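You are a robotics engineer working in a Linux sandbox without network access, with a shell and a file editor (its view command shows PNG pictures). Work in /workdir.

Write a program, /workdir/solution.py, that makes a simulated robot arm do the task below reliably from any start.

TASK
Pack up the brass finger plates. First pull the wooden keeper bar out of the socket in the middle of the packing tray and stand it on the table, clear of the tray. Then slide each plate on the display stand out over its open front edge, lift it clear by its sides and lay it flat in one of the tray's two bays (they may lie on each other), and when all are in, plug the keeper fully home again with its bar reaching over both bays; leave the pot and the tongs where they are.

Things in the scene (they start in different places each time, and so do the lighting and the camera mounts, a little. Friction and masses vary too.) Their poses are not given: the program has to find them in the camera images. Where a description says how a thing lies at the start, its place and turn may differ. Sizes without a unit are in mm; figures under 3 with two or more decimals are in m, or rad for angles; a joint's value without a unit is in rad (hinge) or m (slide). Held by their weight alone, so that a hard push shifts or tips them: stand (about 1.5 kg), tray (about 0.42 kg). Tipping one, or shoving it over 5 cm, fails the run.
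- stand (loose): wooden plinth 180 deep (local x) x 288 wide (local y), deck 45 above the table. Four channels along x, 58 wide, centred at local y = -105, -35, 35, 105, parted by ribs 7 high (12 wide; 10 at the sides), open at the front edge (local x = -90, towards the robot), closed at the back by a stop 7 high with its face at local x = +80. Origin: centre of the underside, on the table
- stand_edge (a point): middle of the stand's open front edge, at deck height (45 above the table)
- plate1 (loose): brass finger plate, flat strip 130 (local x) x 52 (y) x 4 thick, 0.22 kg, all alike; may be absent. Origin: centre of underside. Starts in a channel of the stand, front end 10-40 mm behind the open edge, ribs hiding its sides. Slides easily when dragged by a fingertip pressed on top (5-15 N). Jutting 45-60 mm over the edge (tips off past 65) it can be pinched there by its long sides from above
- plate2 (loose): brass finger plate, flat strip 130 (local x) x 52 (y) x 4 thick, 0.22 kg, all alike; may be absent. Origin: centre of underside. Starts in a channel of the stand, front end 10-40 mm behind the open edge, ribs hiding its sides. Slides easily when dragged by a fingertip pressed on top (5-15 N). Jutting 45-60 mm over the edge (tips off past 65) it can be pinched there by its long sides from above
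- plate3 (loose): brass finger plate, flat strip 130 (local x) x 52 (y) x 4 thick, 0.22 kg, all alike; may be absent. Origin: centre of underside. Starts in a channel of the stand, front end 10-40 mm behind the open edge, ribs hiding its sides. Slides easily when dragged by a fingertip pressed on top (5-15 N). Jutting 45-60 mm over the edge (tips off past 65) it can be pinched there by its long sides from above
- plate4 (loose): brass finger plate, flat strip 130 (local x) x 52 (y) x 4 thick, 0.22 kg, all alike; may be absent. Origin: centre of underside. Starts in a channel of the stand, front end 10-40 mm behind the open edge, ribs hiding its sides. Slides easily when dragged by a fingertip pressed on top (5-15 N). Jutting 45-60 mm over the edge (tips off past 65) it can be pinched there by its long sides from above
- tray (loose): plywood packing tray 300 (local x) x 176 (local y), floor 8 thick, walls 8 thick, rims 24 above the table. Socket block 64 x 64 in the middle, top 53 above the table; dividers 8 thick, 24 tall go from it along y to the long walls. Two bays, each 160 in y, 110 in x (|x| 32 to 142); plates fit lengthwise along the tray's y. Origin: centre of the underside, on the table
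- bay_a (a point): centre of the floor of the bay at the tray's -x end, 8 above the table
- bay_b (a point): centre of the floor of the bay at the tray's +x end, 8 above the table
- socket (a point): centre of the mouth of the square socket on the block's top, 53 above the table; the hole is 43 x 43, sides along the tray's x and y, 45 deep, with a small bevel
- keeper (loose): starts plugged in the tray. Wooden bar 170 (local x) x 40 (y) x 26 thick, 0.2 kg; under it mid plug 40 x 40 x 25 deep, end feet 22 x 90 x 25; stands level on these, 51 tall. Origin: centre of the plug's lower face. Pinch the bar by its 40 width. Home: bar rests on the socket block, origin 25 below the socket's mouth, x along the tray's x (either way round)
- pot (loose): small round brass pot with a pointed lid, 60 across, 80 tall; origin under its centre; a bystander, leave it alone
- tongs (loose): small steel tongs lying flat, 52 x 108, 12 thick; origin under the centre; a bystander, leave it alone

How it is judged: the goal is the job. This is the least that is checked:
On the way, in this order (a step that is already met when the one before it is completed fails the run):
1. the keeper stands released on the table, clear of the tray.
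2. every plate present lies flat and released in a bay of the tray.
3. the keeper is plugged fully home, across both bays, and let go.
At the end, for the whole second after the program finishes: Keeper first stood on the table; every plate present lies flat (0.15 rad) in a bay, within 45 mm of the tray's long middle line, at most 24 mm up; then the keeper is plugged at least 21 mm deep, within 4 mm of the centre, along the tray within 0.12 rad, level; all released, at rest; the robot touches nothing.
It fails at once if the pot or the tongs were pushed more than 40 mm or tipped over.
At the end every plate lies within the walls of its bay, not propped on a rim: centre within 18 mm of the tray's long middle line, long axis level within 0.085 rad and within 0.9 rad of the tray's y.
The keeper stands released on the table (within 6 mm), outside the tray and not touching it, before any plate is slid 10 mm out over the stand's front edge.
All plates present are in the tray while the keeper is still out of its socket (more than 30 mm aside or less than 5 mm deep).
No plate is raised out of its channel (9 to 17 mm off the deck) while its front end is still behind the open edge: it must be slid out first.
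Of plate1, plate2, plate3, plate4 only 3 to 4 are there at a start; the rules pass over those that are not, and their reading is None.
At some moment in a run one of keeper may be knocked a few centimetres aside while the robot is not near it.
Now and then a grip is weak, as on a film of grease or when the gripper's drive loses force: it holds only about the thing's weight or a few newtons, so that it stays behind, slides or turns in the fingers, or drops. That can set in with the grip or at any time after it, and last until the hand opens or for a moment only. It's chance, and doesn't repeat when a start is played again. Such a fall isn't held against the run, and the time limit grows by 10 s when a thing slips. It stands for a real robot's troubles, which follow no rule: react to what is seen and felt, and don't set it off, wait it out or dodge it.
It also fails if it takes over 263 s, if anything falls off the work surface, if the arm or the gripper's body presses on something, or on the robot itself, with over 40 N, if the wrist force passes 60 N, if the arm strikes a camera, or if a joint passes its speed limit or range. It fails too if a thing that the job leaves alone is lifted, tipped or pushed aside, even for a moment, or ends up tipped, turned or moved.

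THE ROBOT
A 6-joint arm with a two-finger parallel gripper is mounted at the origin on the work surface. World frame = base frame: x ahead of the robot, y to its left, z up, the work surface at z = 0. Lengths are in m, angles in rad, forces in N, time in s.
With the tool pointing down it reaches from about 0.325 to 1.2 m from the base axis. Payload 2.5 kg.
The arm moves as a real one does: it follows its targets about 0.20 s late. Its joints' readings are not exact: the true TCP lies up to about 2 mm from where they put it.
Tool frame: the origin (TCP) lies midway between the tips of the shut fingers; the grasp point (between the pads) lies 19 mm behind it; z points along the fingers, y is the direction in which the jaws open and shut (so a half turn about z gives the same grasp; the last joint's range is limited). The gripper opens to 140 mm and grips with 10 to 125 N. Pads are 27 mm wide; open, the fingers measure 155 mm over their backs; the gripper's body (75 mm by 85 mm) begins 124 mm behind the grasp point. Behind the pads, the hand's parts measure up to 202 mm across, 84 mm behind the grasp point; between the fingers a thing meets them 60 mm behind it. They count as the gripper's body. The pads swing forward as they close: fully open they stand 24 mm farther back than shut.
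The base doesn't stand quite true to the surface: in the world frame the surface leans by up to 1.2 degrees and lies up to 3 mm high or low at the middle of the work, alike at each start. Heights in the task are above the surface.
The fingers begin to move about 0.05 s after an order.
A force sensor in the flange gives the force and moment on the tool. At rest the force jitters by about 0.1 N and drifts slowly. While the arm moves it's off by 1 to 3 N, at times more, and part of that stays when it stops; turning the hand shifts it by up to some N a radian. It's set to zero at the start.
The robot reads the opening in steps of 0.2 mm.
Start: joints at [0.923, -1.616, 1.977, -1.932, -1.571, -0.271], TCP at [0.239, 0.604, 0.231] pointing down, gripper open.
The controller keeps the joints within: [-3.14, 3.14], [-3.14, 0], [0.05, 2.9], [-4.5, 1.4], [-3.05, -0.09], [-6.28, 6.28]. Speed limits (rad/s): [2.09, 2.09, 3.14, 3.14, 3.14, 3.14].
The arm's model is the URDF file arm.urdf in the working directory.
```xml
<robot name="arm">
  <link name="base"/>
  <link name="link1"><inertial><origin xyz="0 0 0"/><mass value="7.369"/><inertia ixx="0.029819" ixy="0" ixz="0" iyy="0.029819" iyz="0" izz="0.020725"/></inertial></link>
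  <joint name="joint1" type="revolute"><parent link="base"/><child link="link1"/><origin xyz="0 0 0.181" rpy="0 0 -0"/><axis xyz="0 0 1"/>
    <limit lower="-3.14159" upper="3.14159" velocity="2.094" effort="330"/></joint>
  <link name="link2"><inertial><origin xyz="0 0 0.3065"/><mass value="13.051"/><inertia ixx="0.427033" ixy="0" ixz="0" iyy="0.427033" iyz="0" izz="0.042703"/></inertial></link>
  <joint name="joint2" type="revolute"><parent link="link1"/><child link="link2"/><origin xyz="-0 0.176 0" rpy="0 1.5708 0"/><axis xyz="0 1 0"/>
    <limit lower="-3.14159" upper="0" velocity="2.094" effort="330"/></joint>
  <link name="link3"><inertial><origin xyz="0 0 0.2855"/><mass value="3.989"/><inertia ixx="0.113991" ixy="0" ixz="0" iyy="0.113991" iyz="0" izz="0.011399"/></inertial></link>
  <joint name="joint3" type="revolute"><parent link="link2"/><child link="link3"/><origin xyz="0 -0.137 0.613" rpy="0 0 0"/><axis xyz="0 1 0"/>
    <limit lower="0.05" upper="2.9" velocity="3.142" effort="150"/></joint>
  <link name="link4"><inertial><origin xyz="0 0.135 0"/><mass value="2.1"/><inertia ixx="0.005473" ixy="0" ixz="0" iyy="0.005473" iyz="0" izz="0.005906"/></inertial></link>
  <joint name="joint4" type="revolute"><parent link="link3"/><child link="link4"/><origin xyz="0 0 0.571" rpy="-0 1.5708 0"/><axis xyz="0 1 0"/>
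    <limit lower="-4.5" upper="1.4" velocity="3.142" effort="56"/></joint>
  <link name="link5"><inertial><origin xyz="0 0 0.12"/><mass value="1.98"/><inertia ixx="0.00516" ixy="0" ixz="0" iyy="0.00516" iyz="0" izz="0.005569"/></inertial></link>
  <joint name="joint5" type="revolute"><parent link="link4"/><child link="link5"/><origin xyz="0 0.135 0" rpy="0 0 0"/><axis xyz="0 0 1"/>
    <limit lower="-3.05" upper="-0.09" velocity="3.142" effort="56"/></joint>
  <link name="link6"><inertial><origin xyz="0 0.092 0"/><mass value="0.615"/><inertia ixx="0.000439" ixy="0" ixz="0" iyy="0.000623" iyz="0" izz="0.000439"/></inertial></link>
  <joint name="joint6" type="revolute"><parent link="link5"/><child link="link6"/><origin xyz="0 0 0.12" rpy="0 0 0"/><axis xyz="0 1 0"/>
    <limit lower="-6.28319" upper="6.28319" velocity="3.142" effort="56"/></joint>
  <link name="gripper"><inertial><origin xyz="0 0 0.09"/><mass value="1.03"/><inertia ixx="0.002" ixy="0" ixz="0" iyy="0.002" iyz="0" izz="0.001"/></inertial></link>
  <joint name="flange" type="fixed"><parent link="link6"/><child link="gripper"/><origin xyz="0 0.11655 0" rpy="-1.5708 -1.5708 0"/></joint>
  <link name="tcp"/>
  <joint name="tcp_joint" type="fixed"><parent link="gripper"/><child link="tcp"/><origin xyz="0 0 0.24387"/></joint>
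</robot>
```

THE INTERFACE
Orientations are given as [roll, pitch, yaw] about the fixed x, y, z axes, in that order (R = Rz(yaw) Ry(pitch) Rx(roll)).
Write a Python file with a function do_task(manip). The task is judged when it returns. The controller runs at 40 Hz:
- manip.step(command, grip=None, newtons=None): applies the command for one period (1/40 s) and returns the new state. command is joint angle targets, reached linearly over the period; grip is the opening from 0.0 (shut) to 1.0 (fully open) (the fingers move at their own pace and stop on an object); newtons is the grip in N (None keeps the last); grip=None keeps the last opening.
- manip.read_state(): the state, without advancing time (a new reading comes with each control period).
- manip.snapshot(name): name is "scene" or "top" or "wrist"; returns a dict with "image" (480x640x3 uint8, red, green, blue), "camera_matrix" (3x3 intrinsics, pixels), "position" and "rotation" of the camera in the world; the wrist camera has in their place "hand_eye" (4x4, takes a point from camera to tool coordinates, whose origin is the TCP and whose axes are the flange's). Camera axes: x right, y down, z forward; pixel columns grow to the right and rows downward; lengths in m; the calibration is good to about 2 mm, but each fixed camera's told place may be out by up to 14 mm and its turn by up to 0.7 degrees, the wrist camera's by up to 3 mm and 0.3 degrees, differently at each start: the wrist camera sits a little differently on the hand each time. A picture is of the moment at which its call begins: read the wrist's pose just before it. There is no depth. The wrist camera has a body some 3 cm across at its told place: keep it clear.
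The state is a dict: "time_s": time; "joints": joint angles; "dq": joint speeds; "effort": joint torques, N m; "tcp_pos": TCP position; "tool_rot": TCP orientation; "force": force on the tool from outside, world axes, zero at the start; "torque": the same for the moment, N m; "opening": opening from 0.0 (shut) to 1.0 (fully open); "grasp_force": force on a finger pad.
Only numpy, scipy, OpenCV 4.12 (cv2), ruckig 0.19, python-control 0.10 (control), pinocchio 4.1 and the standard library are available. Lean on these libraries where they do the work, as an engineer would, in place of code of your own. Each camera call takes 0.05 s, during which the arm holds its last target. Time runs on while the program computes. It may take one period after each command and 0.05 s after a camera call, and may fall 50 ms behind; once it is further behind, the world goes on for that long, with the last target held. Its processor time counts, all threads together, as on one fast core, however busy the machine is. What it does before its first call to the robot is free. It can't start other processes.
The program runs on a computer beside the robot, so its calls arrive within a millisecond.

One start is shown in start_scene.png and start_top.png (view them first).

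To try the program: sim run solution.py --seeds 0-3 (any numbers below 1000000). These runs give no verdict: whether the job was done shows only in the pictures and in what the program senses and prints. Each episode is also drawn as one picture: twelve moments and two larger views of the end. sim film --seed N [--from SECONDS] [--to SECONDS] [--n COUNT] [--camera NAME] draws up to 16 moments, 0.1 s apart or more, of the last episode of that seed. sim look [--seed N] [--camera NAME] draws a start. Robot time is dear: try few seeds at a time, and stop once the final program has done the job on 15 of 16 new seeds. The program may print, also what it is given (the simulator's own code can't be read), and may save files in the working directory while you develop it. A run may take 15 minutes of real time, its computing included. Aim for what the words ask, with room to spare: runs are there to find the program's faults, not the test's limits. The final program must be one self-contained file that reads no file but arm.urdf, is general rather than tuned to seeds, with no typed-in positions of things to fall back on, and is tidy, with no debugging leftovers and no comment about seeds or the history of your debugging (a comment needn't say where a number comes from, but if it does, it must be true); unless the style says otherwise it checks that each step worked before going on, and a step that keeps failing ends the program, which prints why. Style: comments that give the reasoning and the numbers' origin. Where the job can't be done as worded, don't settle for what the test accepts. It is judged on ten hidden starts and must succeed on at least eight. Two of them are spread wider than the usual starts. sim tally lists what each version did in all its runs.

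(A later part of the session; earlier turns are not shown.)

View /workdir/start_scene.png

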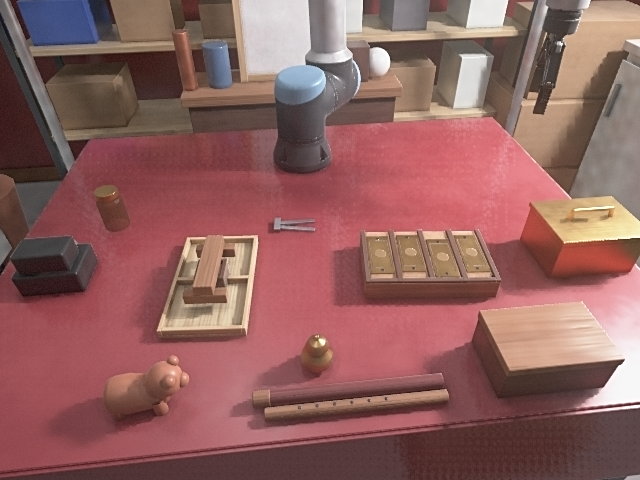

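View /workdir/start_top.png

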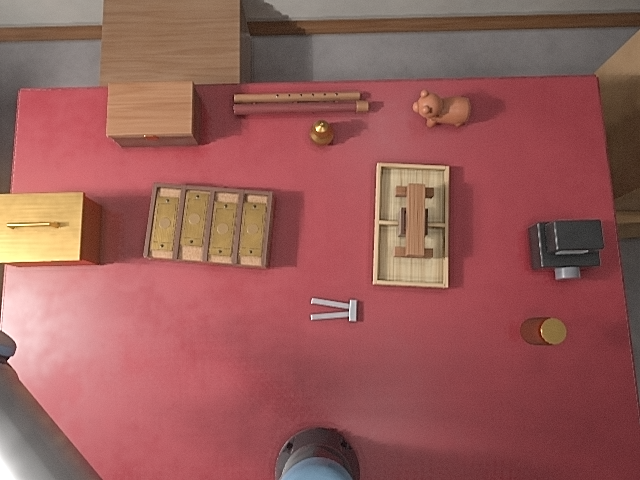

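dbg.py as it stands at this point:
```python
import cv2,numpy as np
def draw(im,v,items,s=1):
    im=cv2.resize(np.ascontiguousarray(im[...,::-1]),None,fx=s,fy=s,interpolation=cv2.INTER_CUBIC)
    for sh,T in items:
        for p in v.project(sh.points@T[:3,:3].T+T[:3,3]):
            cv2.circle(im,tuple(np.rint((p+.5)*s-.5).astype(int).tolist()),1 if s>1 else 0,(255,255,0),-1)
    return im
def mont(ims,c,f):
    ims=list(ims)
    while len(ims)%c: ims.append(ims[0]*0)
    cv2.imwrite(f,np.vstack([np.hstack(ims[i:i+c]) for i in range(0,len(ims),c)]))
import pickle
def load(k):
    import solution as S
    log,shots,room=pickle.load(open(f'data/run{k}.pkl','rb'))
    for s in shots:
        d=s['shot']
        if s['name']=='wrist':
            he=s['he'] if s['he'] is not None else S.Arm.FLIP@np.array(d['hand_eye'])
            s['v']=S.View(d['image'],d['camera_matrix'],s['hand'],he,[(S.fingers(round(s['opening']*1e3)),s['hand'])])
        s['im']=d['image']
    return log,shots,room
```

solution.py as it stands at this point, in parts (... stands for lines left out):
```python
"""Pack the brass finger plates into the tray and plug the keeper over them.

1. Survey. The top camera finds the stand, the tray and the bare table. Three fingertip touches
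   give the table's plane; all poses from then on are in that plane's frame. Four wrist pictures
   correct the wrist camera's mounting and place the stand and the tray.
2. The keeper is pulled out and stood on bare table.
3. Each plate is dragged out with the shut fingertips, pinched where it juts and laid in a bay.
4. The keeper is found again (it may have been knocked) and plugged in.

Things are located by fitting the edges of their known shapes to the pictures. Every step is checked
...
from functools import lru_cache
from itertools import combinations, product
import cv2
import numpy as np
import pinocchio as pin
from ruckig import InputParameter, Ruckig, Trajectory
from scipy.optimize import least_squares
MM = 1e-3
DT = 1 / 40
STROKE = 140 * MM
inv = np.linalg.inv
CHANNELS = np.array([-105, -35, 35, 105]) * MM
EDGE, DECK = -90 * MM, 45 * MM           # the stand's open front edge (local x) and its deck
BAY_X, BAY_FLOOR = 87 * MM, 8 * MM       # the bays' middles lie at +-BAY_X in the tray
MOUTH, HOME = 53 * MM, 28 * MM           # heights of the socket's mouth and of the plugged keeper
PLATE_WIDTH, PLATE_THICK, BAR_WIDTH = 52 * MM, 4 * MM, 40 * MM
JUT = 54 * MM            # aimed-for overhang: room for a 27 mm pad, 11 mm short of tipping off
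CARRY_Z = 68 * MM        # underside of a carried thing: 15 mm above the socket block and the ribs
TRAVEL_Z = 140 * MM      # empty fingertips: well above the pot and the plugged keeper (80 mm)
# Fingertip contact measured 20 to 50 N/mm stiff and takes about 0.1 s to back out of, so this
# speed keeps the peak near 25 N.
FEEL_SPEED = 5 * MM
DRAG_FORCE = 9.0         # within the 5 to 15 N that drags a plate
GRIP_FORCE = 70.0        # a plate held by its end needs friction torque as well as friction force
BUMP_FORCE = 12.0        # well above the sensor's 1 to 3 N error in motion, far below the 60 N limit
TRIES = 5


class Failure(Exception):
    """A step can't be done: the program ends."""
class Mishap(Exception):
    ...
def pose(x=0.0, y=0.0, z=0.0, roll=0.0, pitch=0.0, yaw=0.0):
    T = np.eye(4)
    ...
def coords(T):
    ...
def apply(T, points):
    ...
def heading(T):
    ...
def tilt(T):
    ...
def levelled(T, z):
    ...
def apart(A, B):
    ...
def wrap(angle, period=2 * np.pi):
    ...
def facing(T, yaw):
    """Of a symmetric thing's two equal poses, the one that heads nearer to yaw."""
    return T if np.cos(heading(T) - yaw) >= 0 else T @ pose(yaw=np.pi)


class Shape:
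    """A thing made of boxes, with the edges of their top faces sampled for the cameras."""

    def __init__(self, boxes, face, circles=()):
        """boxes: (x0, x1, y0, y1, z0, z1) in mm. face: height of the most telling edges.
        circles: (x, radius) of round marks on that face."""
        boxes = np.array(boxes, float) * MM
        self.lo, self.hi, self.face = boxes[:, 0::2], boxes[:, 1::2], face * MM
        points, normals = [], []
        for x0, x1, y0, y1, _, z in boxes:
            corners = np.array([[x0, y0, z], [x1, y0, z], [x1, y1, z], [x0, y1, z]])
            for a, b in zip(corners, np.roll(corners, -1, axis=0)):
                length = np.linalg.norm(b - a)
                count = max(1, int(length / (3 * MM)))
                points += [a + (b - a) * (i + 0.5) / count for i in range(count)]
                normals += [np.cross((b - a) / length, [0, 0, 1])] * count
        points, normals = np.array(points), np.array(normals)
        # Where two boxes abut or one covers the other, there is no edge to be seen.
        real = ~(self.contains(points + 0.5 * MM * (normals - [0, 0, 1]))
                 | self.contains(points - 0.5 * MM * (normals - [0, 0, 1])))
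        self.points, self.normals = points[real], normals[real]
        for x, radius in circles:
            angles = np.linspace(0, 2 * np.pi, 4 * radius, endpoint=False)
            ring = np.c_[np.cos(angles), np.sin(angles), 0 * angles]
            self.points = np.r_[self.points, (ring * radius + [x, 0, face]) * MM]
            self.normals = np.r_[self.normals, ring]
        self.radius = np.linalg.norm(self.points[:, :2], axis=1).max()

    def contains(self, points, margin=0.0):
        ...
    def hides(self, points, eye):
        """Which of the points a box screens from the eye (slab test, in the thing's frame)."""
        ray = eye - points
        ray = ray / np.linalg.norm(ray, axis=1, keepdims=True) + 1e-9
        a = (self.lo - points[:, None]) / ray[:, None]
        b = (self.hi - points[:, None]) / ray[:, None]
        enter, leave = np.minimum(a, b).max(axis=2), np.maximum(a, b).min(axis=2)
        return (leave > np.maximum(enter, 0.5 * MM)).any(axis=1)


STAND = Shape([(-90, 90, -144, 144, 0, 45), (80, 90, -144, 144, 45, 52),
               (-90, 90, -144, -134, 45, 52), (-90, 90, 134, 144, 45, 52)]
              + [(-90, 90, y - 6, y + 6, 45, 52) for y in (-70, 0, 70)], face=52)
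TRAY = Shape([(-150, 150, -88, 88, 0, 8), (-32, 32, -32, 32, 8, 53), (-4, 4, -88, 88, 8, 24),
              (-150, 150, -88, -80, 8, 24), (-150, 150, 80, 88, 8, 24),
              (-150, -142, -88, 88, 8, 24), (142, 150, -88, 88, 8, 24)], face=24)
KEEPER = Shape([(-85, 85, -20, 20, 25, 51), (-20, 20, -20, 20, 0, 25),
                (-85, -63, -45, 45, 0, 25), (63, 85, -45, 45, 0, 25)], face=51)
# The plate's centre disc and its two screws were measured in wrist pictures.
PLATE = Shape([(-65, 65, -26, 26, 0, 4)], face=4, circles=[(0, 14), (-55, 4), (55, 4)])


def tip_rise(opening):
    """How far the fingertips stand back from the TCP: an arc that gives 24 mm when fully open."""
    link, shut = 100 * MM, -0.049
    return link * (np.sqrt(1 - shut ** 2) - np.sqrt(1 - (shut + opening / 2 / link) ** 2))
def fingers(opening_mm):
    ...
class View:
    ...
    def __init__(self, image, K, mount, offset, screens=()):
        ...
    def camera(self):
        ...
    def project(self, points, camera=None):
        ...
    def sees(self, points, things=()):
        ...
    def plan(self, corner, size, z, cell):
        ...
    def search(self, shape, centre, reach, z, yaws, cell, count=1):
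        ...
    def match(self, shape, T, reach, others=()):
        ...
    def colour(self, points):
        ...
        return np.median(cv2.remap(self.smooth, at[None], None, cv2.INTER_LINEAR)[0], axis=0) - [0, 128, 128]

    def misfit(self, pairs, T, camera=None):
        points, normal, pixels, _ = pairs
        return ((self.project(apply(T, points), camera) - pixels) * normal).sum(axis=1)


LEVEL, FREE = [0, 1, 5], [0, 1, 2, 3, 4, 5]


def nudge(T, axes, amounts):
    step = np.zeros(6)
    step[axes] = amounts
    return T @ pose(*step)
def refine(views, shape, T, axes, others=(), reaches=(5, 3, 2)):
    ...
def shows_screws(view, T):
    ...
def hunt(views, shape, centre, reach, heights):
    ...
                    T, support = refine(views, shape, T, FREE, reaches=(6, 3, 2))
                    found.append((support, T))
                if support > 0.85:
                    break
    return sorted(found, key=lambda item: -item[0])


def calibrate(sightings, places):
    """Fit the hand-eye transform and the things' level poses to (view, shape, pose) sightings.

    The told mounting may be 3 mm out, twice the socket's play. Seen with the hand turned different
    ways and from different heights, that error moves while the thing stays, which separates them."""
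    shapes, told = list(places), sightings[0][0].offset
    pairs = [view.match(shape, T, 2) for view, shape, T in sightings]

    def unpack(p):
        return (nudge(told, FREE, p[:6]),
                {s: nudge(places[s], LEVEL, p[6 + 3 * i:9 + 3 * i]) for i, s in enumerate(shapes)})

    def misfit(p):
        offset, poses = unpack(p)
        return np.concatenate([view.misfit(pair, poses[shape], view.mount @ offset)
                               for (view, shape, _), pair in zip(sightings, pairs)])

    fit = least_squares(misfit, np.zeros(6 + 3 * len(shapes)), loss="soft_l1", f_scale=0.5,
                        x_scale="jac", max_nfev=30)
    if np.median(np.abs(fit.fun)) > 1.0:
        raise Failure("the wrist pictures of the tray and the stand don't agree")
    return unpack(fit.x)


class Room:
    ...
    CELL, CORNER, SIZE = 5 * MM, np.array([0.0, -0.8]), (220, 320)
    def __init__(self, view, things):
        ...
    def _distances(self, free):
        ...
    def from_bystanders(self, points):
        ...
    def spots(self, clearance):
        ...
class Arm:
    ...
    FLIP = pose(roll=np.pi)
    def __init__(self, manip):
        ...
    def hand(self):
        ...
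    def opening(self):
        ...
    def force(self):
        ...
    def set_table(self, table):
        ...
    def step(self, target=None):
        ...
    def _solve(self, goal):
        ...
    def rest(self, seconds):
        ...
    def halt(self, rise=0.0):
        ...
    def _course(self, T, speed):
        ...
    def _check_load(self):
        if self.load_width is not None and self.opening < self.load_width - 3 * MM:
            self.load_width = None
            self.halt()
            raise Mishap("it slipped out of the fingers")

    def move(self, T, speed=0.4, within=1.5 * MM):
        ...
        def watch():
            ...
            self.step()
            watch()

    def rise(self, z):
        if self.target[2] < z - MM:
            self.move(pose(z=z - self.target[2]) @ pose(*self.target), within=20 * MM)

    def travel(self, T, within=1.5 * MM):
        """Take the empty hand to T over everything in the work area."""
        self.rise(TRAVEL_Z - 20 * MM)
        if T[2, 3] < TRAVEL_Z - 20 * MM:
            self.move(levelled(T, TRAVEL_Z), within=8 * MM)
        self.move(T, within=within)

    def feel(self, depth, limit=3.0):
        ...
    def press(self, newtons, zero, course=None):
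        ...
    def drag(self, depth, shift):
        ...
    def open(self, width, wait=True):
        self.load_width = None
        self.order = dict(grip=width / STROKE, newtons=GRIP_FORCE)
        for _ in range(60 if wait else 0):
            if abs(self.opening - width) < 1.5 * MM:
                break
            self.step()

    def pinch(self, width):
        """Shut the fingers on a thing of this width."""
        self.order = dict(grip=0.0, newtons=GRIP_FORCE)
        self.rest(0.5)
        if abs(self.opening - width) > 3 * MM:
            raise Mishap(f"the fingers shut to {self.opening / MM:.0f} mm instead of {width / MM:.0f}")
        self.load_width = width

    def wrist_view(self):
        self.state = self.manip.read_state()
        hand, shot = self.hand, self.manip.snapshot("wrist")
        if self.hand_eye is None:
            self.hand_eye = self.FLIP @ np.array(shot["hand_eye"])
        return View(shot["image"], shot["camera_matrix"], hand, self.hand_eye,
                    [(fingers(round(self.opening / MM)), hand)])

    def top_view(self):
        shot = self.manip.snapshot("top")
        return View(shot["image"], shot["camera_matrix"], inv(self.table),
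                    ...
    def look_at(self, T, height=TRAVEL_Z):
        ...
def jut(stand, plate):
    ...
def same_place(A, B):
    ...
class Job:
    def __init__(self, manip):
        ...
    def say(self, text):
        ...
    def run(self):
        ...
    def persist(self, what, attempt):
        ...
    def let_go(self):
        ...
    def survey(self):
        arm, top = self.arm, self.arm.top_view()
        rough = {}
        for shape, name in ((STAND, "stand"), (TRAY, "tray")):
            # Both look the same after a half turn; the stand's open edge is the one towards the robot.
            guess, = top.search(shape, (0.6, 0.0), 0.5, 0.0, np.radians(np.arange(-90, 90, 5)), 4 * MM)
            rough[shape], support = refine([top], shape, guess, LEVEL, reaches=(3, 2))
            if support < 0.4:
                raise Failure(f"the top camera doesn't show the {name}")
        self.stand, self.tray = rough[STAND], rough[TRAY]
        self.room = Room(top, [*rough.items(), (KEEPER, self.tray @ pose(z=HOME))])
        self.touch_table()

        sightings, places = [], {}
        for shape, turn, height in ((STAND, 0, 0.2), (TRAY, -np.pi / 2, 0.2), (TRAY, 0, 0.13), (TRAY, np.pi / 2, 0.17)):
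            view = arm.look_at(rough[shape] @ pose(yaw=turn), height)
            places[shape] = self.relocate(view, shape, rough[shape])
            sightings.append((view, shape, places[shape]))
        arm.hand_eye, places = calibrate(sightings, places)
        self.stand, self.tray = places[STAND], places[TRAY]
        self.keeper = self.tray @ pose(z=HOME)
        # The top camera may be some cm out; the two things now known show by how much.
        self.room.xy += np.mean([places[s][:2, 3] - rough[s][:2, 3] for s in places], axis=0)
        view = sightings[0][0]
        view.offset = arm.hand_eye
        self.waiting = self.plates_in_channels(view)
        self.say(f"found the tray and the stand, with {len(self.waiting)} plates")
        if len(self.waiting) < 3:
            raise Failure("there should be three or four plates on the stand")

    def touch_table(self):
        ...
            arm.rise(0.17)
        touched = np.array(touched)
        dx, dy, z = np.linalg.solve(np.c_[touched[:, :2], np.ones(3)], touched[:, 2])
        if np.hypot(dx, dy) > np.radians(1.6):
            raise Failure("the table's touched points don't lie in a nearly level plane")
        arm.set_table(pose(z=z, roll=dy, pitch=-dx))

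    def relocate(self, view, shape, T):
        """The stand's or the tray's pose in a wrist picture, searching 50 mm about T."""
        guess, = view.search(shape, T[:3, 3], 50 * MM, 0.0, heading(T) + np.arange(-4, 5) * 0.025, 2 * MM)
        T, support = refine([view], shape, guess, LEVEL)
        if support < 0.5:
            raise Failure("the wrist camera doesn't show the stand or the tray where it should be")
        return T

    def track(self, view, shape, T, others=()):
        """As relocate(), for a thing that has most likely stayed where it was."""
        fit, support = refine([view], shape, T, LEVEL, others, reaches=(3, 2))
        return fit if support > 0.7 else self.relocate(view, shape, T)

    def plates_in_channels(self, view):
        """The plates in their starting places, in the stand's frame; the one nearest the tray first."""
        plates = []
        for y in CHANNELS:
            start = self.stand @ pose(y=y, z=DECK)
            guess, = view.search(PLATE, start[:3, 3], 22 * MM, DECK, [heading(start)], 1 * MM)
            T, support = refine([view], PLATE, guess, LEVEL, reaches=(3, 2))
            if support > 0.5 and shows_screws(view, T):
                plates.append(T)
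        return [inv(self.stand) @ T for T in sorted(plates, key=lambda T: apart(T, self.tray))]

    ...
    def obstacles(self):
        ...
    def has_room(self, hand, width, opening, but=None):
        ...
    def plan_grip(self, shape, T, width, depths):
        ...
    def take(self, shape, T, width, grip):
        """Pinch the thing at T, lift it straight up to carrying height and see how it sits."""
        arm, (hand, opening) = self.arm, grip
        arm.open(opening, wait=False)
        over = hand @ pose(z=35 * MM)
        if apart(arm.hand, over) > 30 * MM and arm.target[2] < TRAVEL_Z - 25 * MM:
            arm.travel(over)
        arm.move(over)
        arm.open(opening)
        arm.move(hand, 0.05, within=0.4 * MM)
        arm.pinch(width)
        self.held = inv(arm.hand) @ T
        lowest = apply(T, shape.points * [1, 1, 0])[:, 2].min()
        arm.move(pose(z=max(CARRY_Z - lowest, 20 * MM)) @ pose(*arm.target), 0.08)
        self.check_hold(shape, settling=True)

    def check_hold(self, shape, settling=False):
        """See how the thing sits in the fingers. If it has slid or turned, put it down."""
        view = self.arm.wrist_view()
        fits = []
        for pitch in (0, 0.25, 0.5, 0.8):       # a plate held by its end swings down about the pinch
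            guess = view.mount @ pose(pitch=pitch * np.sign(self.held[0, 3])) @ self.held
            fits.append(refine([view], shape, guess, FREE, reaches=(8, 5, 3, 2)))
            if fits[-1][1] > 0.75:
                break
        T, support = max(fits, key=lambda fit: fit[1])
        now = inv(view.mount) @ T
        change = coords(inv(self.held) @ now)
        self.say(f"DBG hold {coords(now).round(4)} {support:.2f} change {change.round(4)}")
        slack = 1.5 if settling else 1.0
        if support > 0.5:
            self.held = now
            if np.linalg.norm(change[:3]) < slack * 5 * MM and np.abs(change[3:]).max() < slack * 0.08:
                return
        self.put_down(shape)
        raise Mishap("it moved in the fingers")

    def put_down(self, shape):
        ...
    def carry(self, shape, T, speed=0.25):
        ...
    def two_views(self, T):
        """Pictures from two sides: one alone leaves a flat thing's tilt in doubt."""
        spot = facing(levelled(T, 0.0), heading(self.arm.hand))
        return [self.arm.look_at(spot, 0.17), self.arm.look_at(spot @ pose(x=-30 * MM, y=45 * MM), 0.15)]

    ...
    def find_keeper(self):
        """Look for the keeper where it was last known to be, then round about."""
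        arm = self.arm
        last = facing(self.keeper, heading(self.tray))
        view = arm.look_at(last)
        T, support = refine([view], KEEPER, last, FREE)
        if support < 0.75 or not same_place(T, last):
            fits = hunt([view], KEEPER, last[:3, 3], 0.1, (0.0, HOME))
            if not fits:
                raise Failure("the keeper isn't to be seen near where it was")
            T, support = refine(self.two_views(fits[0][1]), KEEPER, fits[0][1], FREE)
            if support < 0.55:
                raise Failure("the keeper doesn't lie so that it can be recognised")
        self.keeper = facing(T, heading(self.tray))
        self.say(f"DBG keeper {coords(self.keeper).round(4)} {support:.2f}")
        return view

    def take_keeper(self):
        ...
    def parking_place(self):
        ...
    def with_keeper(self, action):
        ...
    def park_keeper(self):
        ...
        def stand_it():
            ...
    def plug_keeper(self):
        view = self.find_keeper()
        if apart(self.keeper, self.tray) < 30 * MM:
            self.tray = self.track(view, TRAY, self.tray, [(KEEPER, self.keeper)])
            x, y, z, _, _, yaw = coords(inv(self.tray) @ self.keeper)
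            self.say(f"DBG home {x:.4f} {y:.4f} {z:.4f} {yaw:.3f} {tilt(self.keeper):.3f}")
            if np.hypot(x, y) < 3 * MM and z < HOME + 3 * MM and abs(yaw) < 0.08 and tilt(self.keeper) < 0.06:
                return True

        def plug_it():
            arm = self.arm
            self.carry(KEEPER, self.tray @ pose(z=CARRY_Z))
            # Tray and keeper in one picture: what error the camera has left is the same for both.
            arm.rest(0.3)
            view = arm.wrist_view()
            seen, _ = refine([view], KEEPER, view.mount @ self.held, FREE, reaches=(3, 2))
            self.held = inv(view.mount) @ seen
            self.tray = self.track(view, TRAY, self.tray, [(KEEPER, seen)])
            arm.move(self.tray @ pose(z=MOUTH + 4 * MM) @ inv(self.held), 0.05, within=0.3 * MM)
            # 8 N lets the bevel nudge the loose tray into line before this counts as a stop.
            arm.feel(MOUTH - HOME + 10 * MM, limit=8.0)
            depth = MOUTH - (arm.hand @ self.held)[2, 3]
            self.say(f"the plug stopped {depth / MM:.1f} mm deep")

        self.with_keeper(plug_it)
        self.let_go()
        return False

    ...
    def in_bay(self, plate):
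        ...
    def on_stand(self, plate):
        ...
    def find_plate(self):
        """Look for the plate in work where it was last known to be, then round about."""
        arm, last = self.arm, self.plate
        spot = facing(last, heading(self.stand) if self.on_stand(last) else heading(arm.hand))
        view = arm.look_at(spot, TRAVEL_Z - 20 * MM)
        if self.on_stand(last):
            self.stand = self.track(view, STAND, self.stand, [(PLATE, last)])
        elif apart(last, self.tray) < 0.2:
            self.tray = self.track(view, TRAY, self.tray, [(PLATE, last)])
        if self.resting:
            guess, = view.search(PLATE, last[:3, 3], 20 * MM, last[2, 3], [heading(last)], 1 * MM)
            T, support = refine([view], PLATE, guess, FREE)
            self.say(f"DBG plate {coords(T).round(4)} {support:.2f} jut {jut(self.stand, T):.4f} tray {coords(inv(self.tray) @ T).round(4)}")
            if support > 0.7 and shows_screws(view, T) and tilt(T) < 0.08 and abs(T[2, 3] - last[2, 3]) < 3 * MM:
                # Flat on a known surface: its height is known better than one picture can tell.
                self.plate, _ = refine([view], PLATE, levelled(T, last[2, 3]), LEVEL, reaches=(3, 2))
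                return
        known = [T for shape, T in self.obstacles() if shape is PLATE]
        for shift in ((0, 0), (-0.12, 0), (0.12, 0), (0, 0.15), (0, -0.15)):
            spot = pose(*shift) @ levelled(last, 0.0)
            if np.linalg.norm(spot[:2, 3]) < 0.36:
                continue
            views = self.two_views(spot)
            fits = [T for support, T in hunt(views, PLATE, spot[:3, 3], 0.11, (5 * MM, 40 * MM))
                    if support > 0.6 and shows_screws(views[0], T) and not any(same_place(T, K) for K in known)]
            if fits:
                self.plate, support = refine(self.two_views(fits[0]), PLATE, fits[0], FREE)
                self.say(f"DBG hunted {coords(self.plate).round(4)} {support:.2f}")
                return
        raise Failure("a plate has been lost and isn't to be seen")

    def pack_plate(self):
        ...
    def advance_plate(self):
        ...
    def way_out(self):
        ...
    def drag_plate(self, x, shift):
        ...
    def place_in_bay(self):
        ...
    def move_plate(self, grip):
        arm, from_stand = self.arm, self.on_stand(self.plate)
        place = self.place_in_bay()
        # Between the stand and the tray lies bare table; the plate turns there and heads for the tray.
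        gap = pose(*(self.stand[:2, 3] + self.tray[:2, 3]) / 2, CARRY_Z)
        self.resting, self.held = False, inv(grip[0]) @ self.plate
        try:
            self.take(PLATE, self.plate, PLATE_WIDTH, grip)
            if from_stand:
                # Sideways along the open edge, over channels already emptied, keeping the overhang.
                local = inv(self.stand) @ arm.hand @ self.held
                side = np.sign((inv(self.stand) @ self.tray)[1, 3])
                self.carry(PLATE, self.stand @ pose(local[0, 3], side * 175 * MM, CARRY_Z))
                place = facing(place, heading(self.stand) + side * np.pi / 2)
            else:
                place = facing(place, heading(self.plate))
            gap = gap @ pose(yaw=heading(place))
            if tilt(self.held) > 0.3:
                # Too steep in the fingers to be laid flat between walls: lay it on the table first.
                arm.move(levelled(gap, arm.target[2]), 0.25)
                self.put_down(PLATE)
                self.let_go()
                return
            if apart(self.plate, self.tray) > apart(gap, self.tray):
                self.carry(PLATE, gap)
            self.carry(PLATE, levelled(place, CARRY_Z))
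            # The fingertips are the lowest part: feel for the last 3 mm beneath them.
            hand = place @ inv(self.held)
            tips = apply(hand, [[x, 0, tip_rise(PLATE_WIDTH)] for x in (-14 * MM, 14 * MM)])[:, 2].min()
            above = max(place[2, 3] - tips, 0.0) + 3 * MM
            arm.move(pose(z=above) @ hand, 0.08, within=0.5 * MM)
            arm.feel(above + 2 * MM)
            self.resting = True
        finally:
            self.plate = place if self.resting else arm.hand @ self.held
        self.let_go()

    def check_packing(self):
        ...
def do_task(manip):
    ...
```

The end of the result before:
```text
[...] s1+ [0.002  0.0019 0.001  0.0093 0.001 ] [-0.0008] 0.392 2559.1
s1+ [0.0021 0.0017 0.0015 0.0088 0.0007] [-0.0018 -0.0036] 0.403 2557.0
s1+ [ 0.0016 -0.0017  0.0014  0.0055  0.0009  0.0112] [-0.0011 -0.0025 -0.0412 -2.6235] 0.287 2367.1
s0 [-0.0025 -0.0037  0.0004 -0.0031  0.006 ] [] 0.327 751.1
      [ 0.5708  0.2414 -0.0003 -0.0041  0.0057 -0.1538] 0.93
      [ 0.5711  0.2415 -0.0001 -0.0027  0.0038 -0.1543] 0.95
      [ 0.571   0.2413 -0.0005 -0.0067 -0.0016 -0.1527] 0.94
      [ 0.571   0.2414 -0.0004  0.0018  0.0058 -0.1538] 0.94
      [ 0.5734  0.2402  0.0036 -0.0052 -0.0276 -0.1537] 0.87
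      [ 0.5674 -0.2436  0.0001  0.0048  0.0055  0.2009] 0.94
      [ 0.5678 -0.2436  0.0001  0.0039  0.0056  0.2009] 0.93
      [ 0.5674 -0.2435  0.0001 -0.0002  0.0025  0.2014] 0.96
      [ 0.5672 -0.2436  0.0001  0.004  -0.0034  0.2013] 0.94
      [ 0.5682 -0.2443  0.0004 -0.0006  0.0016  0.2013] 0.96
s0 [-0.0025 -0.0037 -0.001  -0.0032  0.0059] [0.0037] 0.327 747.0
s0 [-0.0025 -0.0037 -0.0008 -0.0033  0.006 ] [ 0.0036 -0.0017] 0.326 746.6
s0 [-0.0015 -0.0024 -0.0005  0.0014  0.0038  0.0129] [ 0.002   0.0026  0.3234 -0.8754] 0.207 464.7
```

```bash
cd /workdir; cat > t5.py <<'E'
from solution import *
from dbg import *
np.set_printoptions(precision=4,suppress=True,linewidth=170)
j=Job.__new__(Job)
log,sh,_=load(1)
for s in sh[1:]:s['v'].offset=sh[1]['v'].offset
S=[(s['v'],S,j.relocate(s['v'],S,s[k])) for s,S,k in zip(sh[1:5],(STAND,TRAY,TRAY,TRAY),('stand','tray','tray','tray'))]
S+=[(s['v'],STAND,refine([s['v']],STAND,S[0][2],LEVEL)[0]) for s in sh if 55<s['t']<65]
he,pl=calibrate(S,{s:T for v,s,T in S});print(coords(inv(sh[1]['v'].offset)@he),[coords(T) for T in pl.values()])
for s in sh[1:]:s['v'].offset=he
def dims(v,T):
    pts,nm,px,_=pr=v.match(PLATE,T,3);r=-v.misfit(pr,T);o=[]
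    idx=[np.argmin(np.linalg.norm(PLATE.points-p,axis=1)) for p in pts];N=PLATE.normals[idx]
    sc=((v.project(apply(T,pts+N*MM))-v.project(apply(T,pts)))*nm).sum(1);r=r/sc
    x,y=abs(pts[:,0]),abs(pts[:,1]);sx=np.sign(pts[:,0])
    scr=(x>.05)&(x<.06)&(y<.005)
    return np.array([np.median(r[m]) for m in (x>.0649,y>.0259,(x<.015)&(y<.015),scr)]+[2*np.mean((r*N[:,0]*sx)[scr])]).round(2)
for s in sh:
    v=s.get('v')
    if 55<s['t']<72:
        print('stand',coords((f:=refine([v],STAND,pl[STAND],FREE))[0]),f[1])
        g,=v.search(PLATE,s['plate'][:3,3],.02,DECK,[heading(pl[STAND])],.001)
        T,q=refine([v],PLATE,g,FREE);L,_=refine([v],PLATE,g,LEVEL);print('   plate',coords(T),q,dims(v,L))
    if s['by'].endswith('find_keeper'):
        T,q=refine([v],KEEPER,hunt([v],KEEPER,s['keeper'][:3,3],.05,[s['keeper'][2,3]])[0][1],FREE);print('keeper',coords(T),q)
        L,_=refine([v],KEEPER,levelled(T,round(T[2,3]/.028)*.028),LEVEL)
        im=draw(s['im'],v,[(KEEPER,L)],4);K=[im[200:1500,900:1700]]+globals().get('K',[])
mont(K,2,'m1.png')
E
python3 t5.py
```

View /workdir/m1.png

```text
[ 0.0016 -0.0016  0.0005  0.0004  0.0008  0.0141] [array([ 0.547 , -0.256 ,  0.    ,  0.    , -0.    ,  0.1768]), array([ 0.556 ,  0.267 ,  0.    ,  0.    ,  0.    , -0.0471])]
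keeper [ 0.5554  0.2669  0.0261 -0.0007 -0.0014 -0.0473] 0.8956521739130435
keeper [ 0.2925  0.5007 -0.0034  0.0005  0.0081  3.0636] 0.8043478260869565
stand [ 0.5469 -0.256   0.      0.0015  0.0018  0.1778] 0.85
   plate [ 0.5218 -0.1539  0.0422  0.0002 -0.001   0.1979] 0.9615384615384616 [-0.33 -0.46  0.15 -0.16  0.04]
stand [ 0.548  -0.256   0.0005 -0.0045 -0.0056  0.1777] 0.8333333333333334
   plate [ 0.4568 -0.1689  0.0453 -0.1418 -0.0001  0.1786] 0.9471153846153846 [-0.06 -0.34  0.23 -0.15  0.08]
stand [ 0.5477 -0.2559  0.0002  0.0043  0.0021  0.1791] 0.8260869565217391
   plate [ 0.4565 -0.1683  0.0424 -0.0142  0.0049  0.2214] 0.9711538461538461 [-0.13 -0.33  0.18 -0.18  0.05]
stand [ 0.5475 -0.2559  0.0003  0.0067  0.0034  0.1789] 0.8113948919449901
   plate [ 0.4572 -0.1687  0.0464 -0.1417 -0.0112  0.2208] 0.9567307692307693 [-0.06 -0.3   0.18 -0.18  0.04]
stand [ 0.548  -0.2552  0.0013  0.0118 -0.0073  0.1798] 0.9296636085626911
   plate [ 0.457  -0.1681  0.0455  0.0585 -0.0178  0.2222] 0.9903846153846154 [-0.05 -0.26  0.16 -0.19 -0.01]
```

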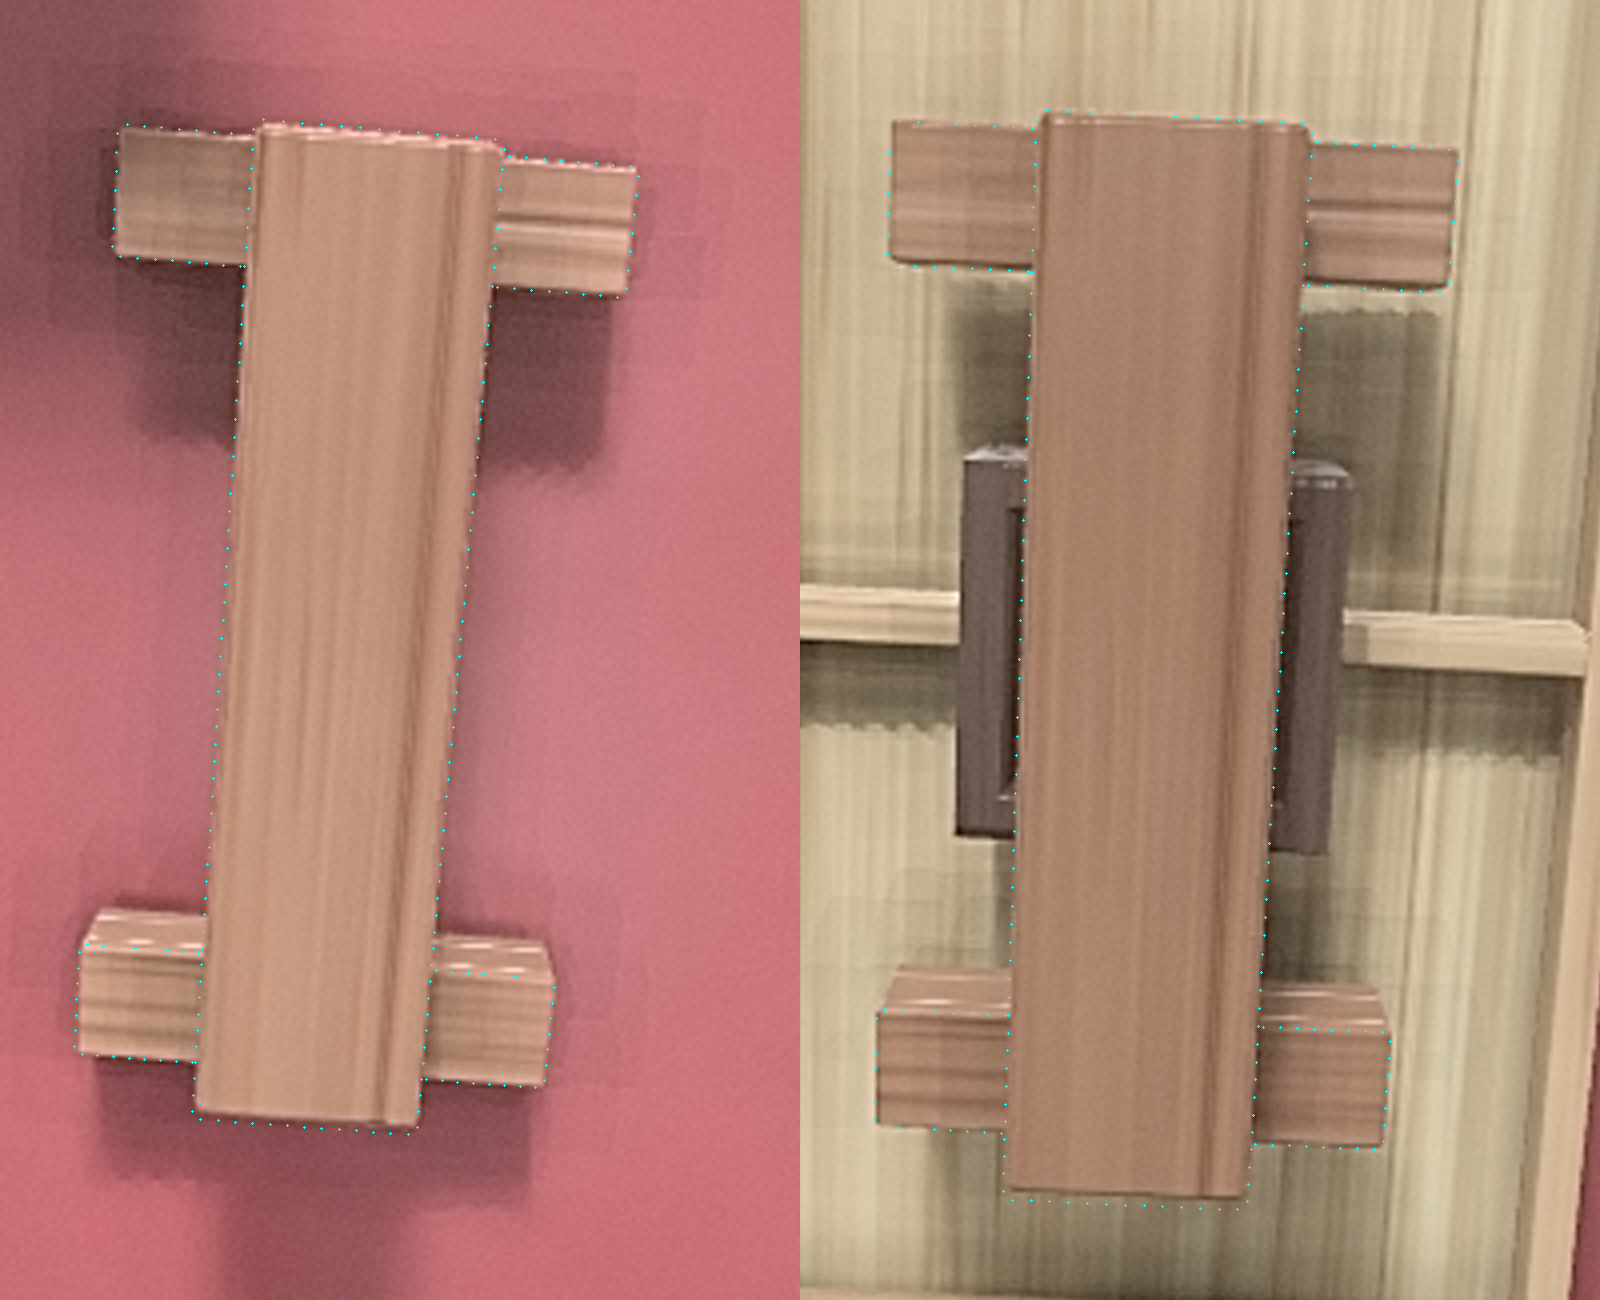

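```bash
cd /workdir; cat > ed.py <<'E'
s=open('/workdir/solution.py').read()
def rep(a,b):
    global s
    assert s.count(a)==1,(s.count(a),a)
    s=s.replace(a,b)
def between(a,b,new):
    global s
    assert s.count(a)==1,(s.count(a),a)
    i=s.index(a);j=s.index(b,i);s=s[:i]+new+s[j:]
def save(): open('/workdir/solution.py','w').write(s)
E
python3 - <<'E'
from ed import *
rep("def __init__(self, boxes, face, circles=()):","def __init__(self, boxes, face, inset=0.0, circles=()):")
rep("        circles: (x, radius)","        inset: how far inside the boxes rounded edges appear. circles: (x, radius)")
rep("self.points, self.normals = points[real], normals[real]","self.points, self.normals = (points - inset * MM * normals)[real], normals[real]")
rep("0, 25)], face=51)","0, 25)], face=51, inset=0.5)")
rep("# The plate's centre disc and its two screws were measured in wrist pictures.\n","")
rep("STAND = Shape(","# The insets, and the plate's centre disc and two screws, were measured in wrist pictures.\nSTAND = Shape(")
rep("face=4, circles=[(0, 14), (-55, 4), (55, 4)])","face=4, inset=0.3, circles=[(0, 14.1), (-55, 3.8), (55, 3.8)])")
rep("4 * radius,","int(4 * radius),")
rep("GRIP_FORCE = 70.0 ","GRIP_FORCE = 50.0 ")
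rep("LEVEL, FREE = [0, 1, 5], [0, 1, 2, 3, 4, 5]","""# Which of x, y, z, roll, pitch, yaw a fit may change. One picture can't tell a narrow thing's roll.
LEVEL, UNROLLED, FREE = [0, 1, 5], [0, 1, 2, 4, 5], [0, 1, 2, 3, 4, 5]""")
rep("ways and from different heights,","ways, from different heights and sides,")
between("    def pinch(self","    def wrist_view",'''    def pinch(self, width):
        """Shut the fingers on a thing of this width. They swing down as they shut, so they do it
        slowly, and the hand gives way upwards if they come to press on something."""
        zero = self.rest(0.1)
        for gap in [*np.arange(self.opening, width - 6 * MM, -45 * MM * DT), *[0.0] * 10]:
            self.order = dict(grip=gap / STROKE, newtons=GRIP_FORCE)
            excess = max(0.0, self.force[2] - zero[2] - 3.0)
            self.step(self.target + [0, 0, 0.25 * MM * excess * DT, 0, 0, 0])
        # The fingers flex: gripping at their tips, they read up to 5 mm less than the true width.
        if not -7 * MM < self.opening - width < 3 * MM:
            raise Mishap(f"the fingers shut to {self.opening / MM:.0f} mm instead of {width / MM:.0f}")
        self.load_width = self.opening

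''')
rep("self.load_width - 3 * MM","self.load_width - 6 * MM")
between("    def travel(self","    def feel(","")
between("        for shape, turn, height in","            places[shape] = self.relocate",'''        for shape, viewpoint, height in ((STAND, pose(x=-30 * MM, y=-50 * MM), 0.2),
                                         (STAND, pose(x=-30 * MM, y=50 * MM), 0.2),
                                         (TRAY, pose(yaw=-np.pi / 2), 0.2), (TRAY, pose(), 0.14),
                                         (TRAY, pose(yaw=np.pi / 2), 0.17)):
            view = arm.look_at(places[shape] @ viewpoint, height)
''')
rep("sightings, places = [], {}","sightings, places = [], dict(rough)")
rep("self.relocate(view, shape, rough[shape])","self.relocate(view, shape, places[shape])")
rep("Four wrist pictures","Five wrist pictures")
between("    def relocate(self","    def plates_in_channels",'''    def relocate(self, view, shape, T, others=()):
        """The stand's or the tray's pose in a wrist picture: close to T if it fits there, or within 45 mm."""
        fit, support = refine([view], shape, T, LEVEL, others, reaches=(3, 2))
        if support < 0.75:
            guess, = view.search(shape, T[:3, 3], 45 * MM, 0.0, heading(T) + np.arange(-4, 5) * 0.025, 2 * MM)
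            moved, better = refine([view], shape, guess, LEVEL, others)
            if better > support + 0.05:
                fit, support = moved, better
        self.say(f"DBG reloc {coords(fit)[LEVEL].round(4)} {support:.2f}")
        if support < 0.5:
            raise Failure("the wrist camera doesn't show the stand or the tray where it should be")
        return fit

''')
import ed; ed.s=ed.s.replace("self.track(","self.relocate(")
rep('''        if apart(arm.hand, over) > 30 * MM and arm.target[2] < TRAVEL_Z - 25 * MM:
            arm.travel(over)
        arm.move(over)
        arm.open(opening)
        arm.move(hand, 0.05, within=0.4 * MM)
''','''        arm.move(over, within=3 * MM)
        arm.open(opening)
        arm.move(pose(z=3 * MM) @ hand, 0.06, within=0.5 * MM)
        arm.feel(3 * MM)
''')
rep("refine([view], shape, guess, FREE, reaches=(8, 5, 3, 2))","refine([view], shape, guess, UNROLLED, reaches=(8, 5, 3, 2))")
rep("view.mount @ self.held, FREE, reaches=(3, 2))","view.mount @ self.held, LEVEL, reaches=(3, 2))")
rep("return [self.arm.look_at(spot, 0.17), self.arm.look_at(spot @ pose(x=-30 * MM, y=45 * MM), 0.15)]",
    "return [self.arm.look_at(spot @ pose(x=-30 * MM, y=y), 0.15) for y in (-55 * MM, 55 * MM)]")
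rep("T, support = refine([view], KEEPER, last, FREE)\n        if support < 0.75 or not same_place(T, last):",
    "T, support = refine([view], KEEPER, last, UNROLLED)\n        self.say(f\"DBG keeper {coords(T).round(4)} {support:.2f}\")\n        if support < 0.7 or abs(T[2, 3] - last[2, 3]) > 4 * MM or tilt(T) > 0.04:")
rep("""                raise Failure("the keeper doesn't lie so that it can be recognised")
""","""                raise Failure("the keeper doesn't lie so that it can be recognised")
        T = settle(view, KEEPER, T, (0.0, HOME))
""")
rep("def calibrate(",'''def settle(view, shape, T, floors):
    """A thing lying level at one of the floors is put exactly on it: pictures tell height only to 3 mm."""
    floor = min(floors, key=lambda z: abs(z - T[2, 3]))
    if tilt(T) > 0.06 or abs(floor - T[2, 3]) > 4 * MM:
        return T
    return refine([view], shape, levelled(T, floor), LEVEL, reaches=(3, 2))[0]


def calibrate(''')
rep("T, support = refine([view], PLATE, guess, FREE)\n","T, support = refine([view], PLATE, guess, UNROLLED)\n")
rep("""tilt(T) < 0.08 and abs(T[2, 3] - last[2, 3]) < 3 * MM:
                # Flat on a known surface: its height is known better than one picture can tell.
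                self.plate, _ = refine([view], PLATE, levelled(T, last[2, 3]), LEVEL, reaches=(3, 2))
""","""tilt(T) < 0.05 and abs(T[2, 3] - last[2, 3]) < 4 * MM:
                self.plate = settle(view, PLATE, T, [last[2, 3]])
""")
rep("""                self.plate, support = refine(self.two_views(fits[0]), PLATE, fits[0], FREE)
""","""                views = self.two_views(fits[0])
                T, support = refine(views, PLATE, fits[0], FREE)
                floors = [0.0, DECK, DECK + 7 * MM, *(BAY_FLOOR + PLATE_THICK * np.arange(len(self.packed) + 1))]
                self.plate = settle(views[-1], PLATE, T, floors)
""")
between("                # Sideways along the open edge","                place = facing(place, heading(self.stand)",'''                # Sideways over the channels already emptied, still overhanging by 20 mm. That keeps
                # the plate off the table in front of the stand, where the tongs may lie.
                side = np.sign((inv(self.stand) @ self.tray)[1, 3])
                self.carry(PLATE, self.stand @ pose(EDGE + 45 * MM, side * 145 * MM, CARRY_Z))
''')
rep("arm.feel(above + 2 * MM)","arm.feel(above + 4 * MM)")
rep("MOUTH + 4 * MM) @ inv","MOUTH + 5 * MM) @ inv")
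save()
E
sed -i 's/s.w+0.003/s.w+0.006/' dev.py; time sim run dev.py --seeds 1
```

```text
seed 1: ran (170.23 s, 1.56 s of it while the program computed)
  peaks (forces smoothed over 0.04 s; joint_speed as a share of its limit): {'wrist_N': 17.16, 'joint_speed': 0.67}
  printed:
    LOG 2
    [ 31.2 s] DBG reloc [ 0.5446 -0.2535  0.1903] 0.93
    [ 32.4 s] DBG reloc [ 0.5457 -0.2534  0.1898] 0.85
    [ 34.8 s] DBG reloc [ 0.5589  0.2687 -0.0331] 0.91
    [ 37.1 s] DBG reloc [ 0.5595  0.2691 -0.033 ] 0.88
    [ 39.3 s] DBG reloc [ 0.5539  0.2653 -0.0331] 0.86
    [ 39.3 s] found the tray and the stand, with 3 plates
    [ 41.6 s] DBG keeper [ 0.5558  0.2665  0.0302  0.     -0.0152 -0.0472] 0.86
    [ 41.6 s] DBG keeper [ 0.5554  0.2665  0.028   0.      0.     -0.0475] 0.86
    [ 46.3 s] standing the keeper on the table: it slipped out of the fingers; looking again
    [ 48.0 s] DBG keeper [ 0.5556  0.2662  0.0304  0.     -0.0143 -0.059 ] 0.87
    [ 48.0 s] DBG keeper [ 0.5553  0.2661  0.028   0.      0.     -0.0587] 0.87
    [ 52.9 s] DBG hold [ 0.0004 -0.0005 -0.0306 -0.0001 -0.017  -0.0043] 0.89 change [ 0.0007 -0.0004  0.0007 -0.     -0.0177 -0.0043]
    [ 55.0 s] DBG hold [ 0.0008 -0.0002 -0.0306 -0.0001 -0.0088 -0.0055] 0.92 change [ 0.0004  0.0003  0.0001 -0.      0.0082 -0.0012]
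    [ 55.9 s] DBG hold [ 0.0008 -0.0003 -0.0304 -0.0001 -0.0121 -0.0044] 0.95 change [ 0.0001 -0.0002  0.0001 -0.     -0.0033  0.0011]
    [ 60.3 s] DBG keeper [ 0.2912  0.499   0.0014  0.0001 -0.0057 -0.0417] 0.82
    [ 60.3 s] DBG keeper [ 0.2911  0.4991  0.      0.      0.     -0.0414] 0.82
    [ 60.3 s] the keeper stands on the table
    [ 63.0 s] DBG reloc [ 0.5469 -0.2563  0.1774] 0.86
    [ 63.0 s] DBG plate [ 0.5218 -0.1541  0.0444 -0.     -0.0121  0.1971] 1.00 jut -0.0184 tray [-0.0147 -0.4222  0.0444 -0.     -0.0121  0.244 ]
    [ 72.0 s] DBG reloc [ 0.5475 -0.2562  0.178 ] 0.87
    [ 72.0 s] DBG plate [ 0.4615 -0.1654  0.046  -0.     -0.0094  0.1951] 0.98 jut 0.0435 tray [-0.0744 -0.4363  0.046  -0.     -0.0094  0.2419]
    [ 79.2 s] DBG reloc [ 0.5475 -0.2562  0.178 ] 0.88
    [ 79.2 s] DBG plate [ 0.4593 -0.1662  0.046   0.     -0.0095  0.1938] 0.99 jut 0.0458 tray [-0.0766 -0.4372  0.046   0.     -0.0095  0.2406]
    [ 83.8 s] DBG hold [ 0.0364 -0.0003  0.0057  0.0004 -0.0168 -0.0011] 0.99 change [ 0.0005 -0.0005  0.001  -0.     -0.0171 -0.001 ]
    [ 84.7 s] DBG hold [ 0.0363 -0.0003  0.0051  0.0004 -0.0073 -0.0004] 0.99 change [-0.0001  0.     -0.0007  0.      0.0095  0.0007]
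    [ 87.0 s] DBG hold [ 0.0363 -0.0003  0.0051  0.0004 -0.0083 -0.0028] 0.93 change [-0.     -0.      0.     -0.     -0.001  -0.0024]
    [ 88.8 s] DBG hold [ 0.0365 -0.0001  0.006   0.0004 -0.0172 -0.0028] 0.96 change [ 0.0002  0.0002  0.0009  0.     -0.009  -0.    ]
    [ 93.3 s] DBG reloc [ 0.5559  0.2669 -0.0474] 0.99
    [ 93.3 s] DBG plate [ 0.4694  0.2709  0.01   -0.     -0.0036  1.5254] 0.94 jut -0.0920 tray [-0.0866 -0.0001  0.01   -0.     -0.0036  1.5728]
    [ 93.3 s] plate 1 lies in its bay
    [ 95.7 s] DBG reloc [ 0.5469 -0.2561  0.1769] 0.96
    [ 95.7 s] DBG plate [ 0.558  -0.2905  0.0453  0.     -0.0166  0.1605] 0.94 jut -0.0299 tray [ 0.0286 -0.5566  0.0453  0.     -0.0166  0.2079]
    [105.3 s] DBG reloc [ 0.5474 -0.2559  0.1771] 0.99
    [105.3 s] DBG plate [ 0.4885 -0.3034  0.0459  0.     -0.0132  0.1587] 0.98 jut 0.0413 tray [-0.0403 -0.5728  0.0459  0.     -0.0132  0.2061]
    [112.7 s] DBG reloc [ 0.5474 -0.256   0.1771] 0.98
    [112.7 s] DBG plate [ 0.4879 -0.3037  0.0447 -0.     -0.0044  0.1583] 0.98 jut 0.0420 tray [-0.0409 -0.5732  0.0447 -0.     -0.0044  0.2057]
    [120.1 s] DBG reloc [ 0.5474 -0.2559  0.1769] 0.98
    [120.1 s] DBG plate [ 0.4872 -0.304   0.0444 -0.     -0.0028  0.1571] 0.99 jut 0.0427 tray [-0.0416 -0.5735  0.0444 -0.     -0.0028  0.2045]
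    [127.4 s] DBG reloc [ 0.5474 -0.256   0.177 ] 0.98
    [127.4 s] DBG plate [ 0.4847 -0.3048  0.0451 -0.     -0.0034  0.1583] 0.98 jut 0.0453 tray [-0.044  -0.5745  0.0451 -0.     -0.0034  0.2057]
    [134.5 s] DBG reloc [ 0.5474 -0.256   0.1771] 0.98
    [134.5 s] DBG plate [ 0.4845 -0.3049  0.0452  0.     -0.0087  0.1584] 0.99 jut 0.0455 tray [-0.0442 -0.5746  0.0452  0.     -0.0087  0.2058]
    [141.6 s] DBG reloc [ 0.5474 -0.2559  0.177 ] 0.98
    [141.6 s] DBG plate [ 0.4848 -0.3049  0.0457  0.     -0.0092  0.1595] 0.98 jut 0.0453 tray [-0.044  -0.5745  0.0457  0.     -0.0092  0.2069]
    [148.6 s] DBG reloc [ 0.5474 -0.256   0.1771] 0.98
    [148.6 s] DBG plate [ 0.4847 -0.305   0.0459  0.     -0.0127  0.1601] 0.99 jut 0.0453 tray [-0.044  -0.5747  0.0459  0.     -0.0127  0.2075]
    [155.7 s] DBG reloc [ 0.5474 -0.256   0.1771] 0.97
    [155.7 s] DBG plate [ 0.4844 -0.3052  0.0455  0.     -0.0091  0.1616] 0.96 jut 0.0457 tray [-0.0443 -0.5748  0.0455  0.     -0.0091  0.209 ]
    [162.8 s] DBG reloc [ 0.5474 -0.2559  0.1771] 0.97
    [162.8 s] DBG plate [ 0.4844 -0.3052  0.0457  0.     -0.0129  0.1621] 1.00 jut 0.0457 tray [-0.0443 -0.5748  0.0457  0.     -0.0129  0.2094]
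    [168.9 s] stopped: packing plate 2 keeps failing: it didn't end up in place
seed 1 drawn, picture: /workdir/pics/film_6_1.png
1 run

real	5m3.254s
user	0m0.064s
sys	0m0.020s
```

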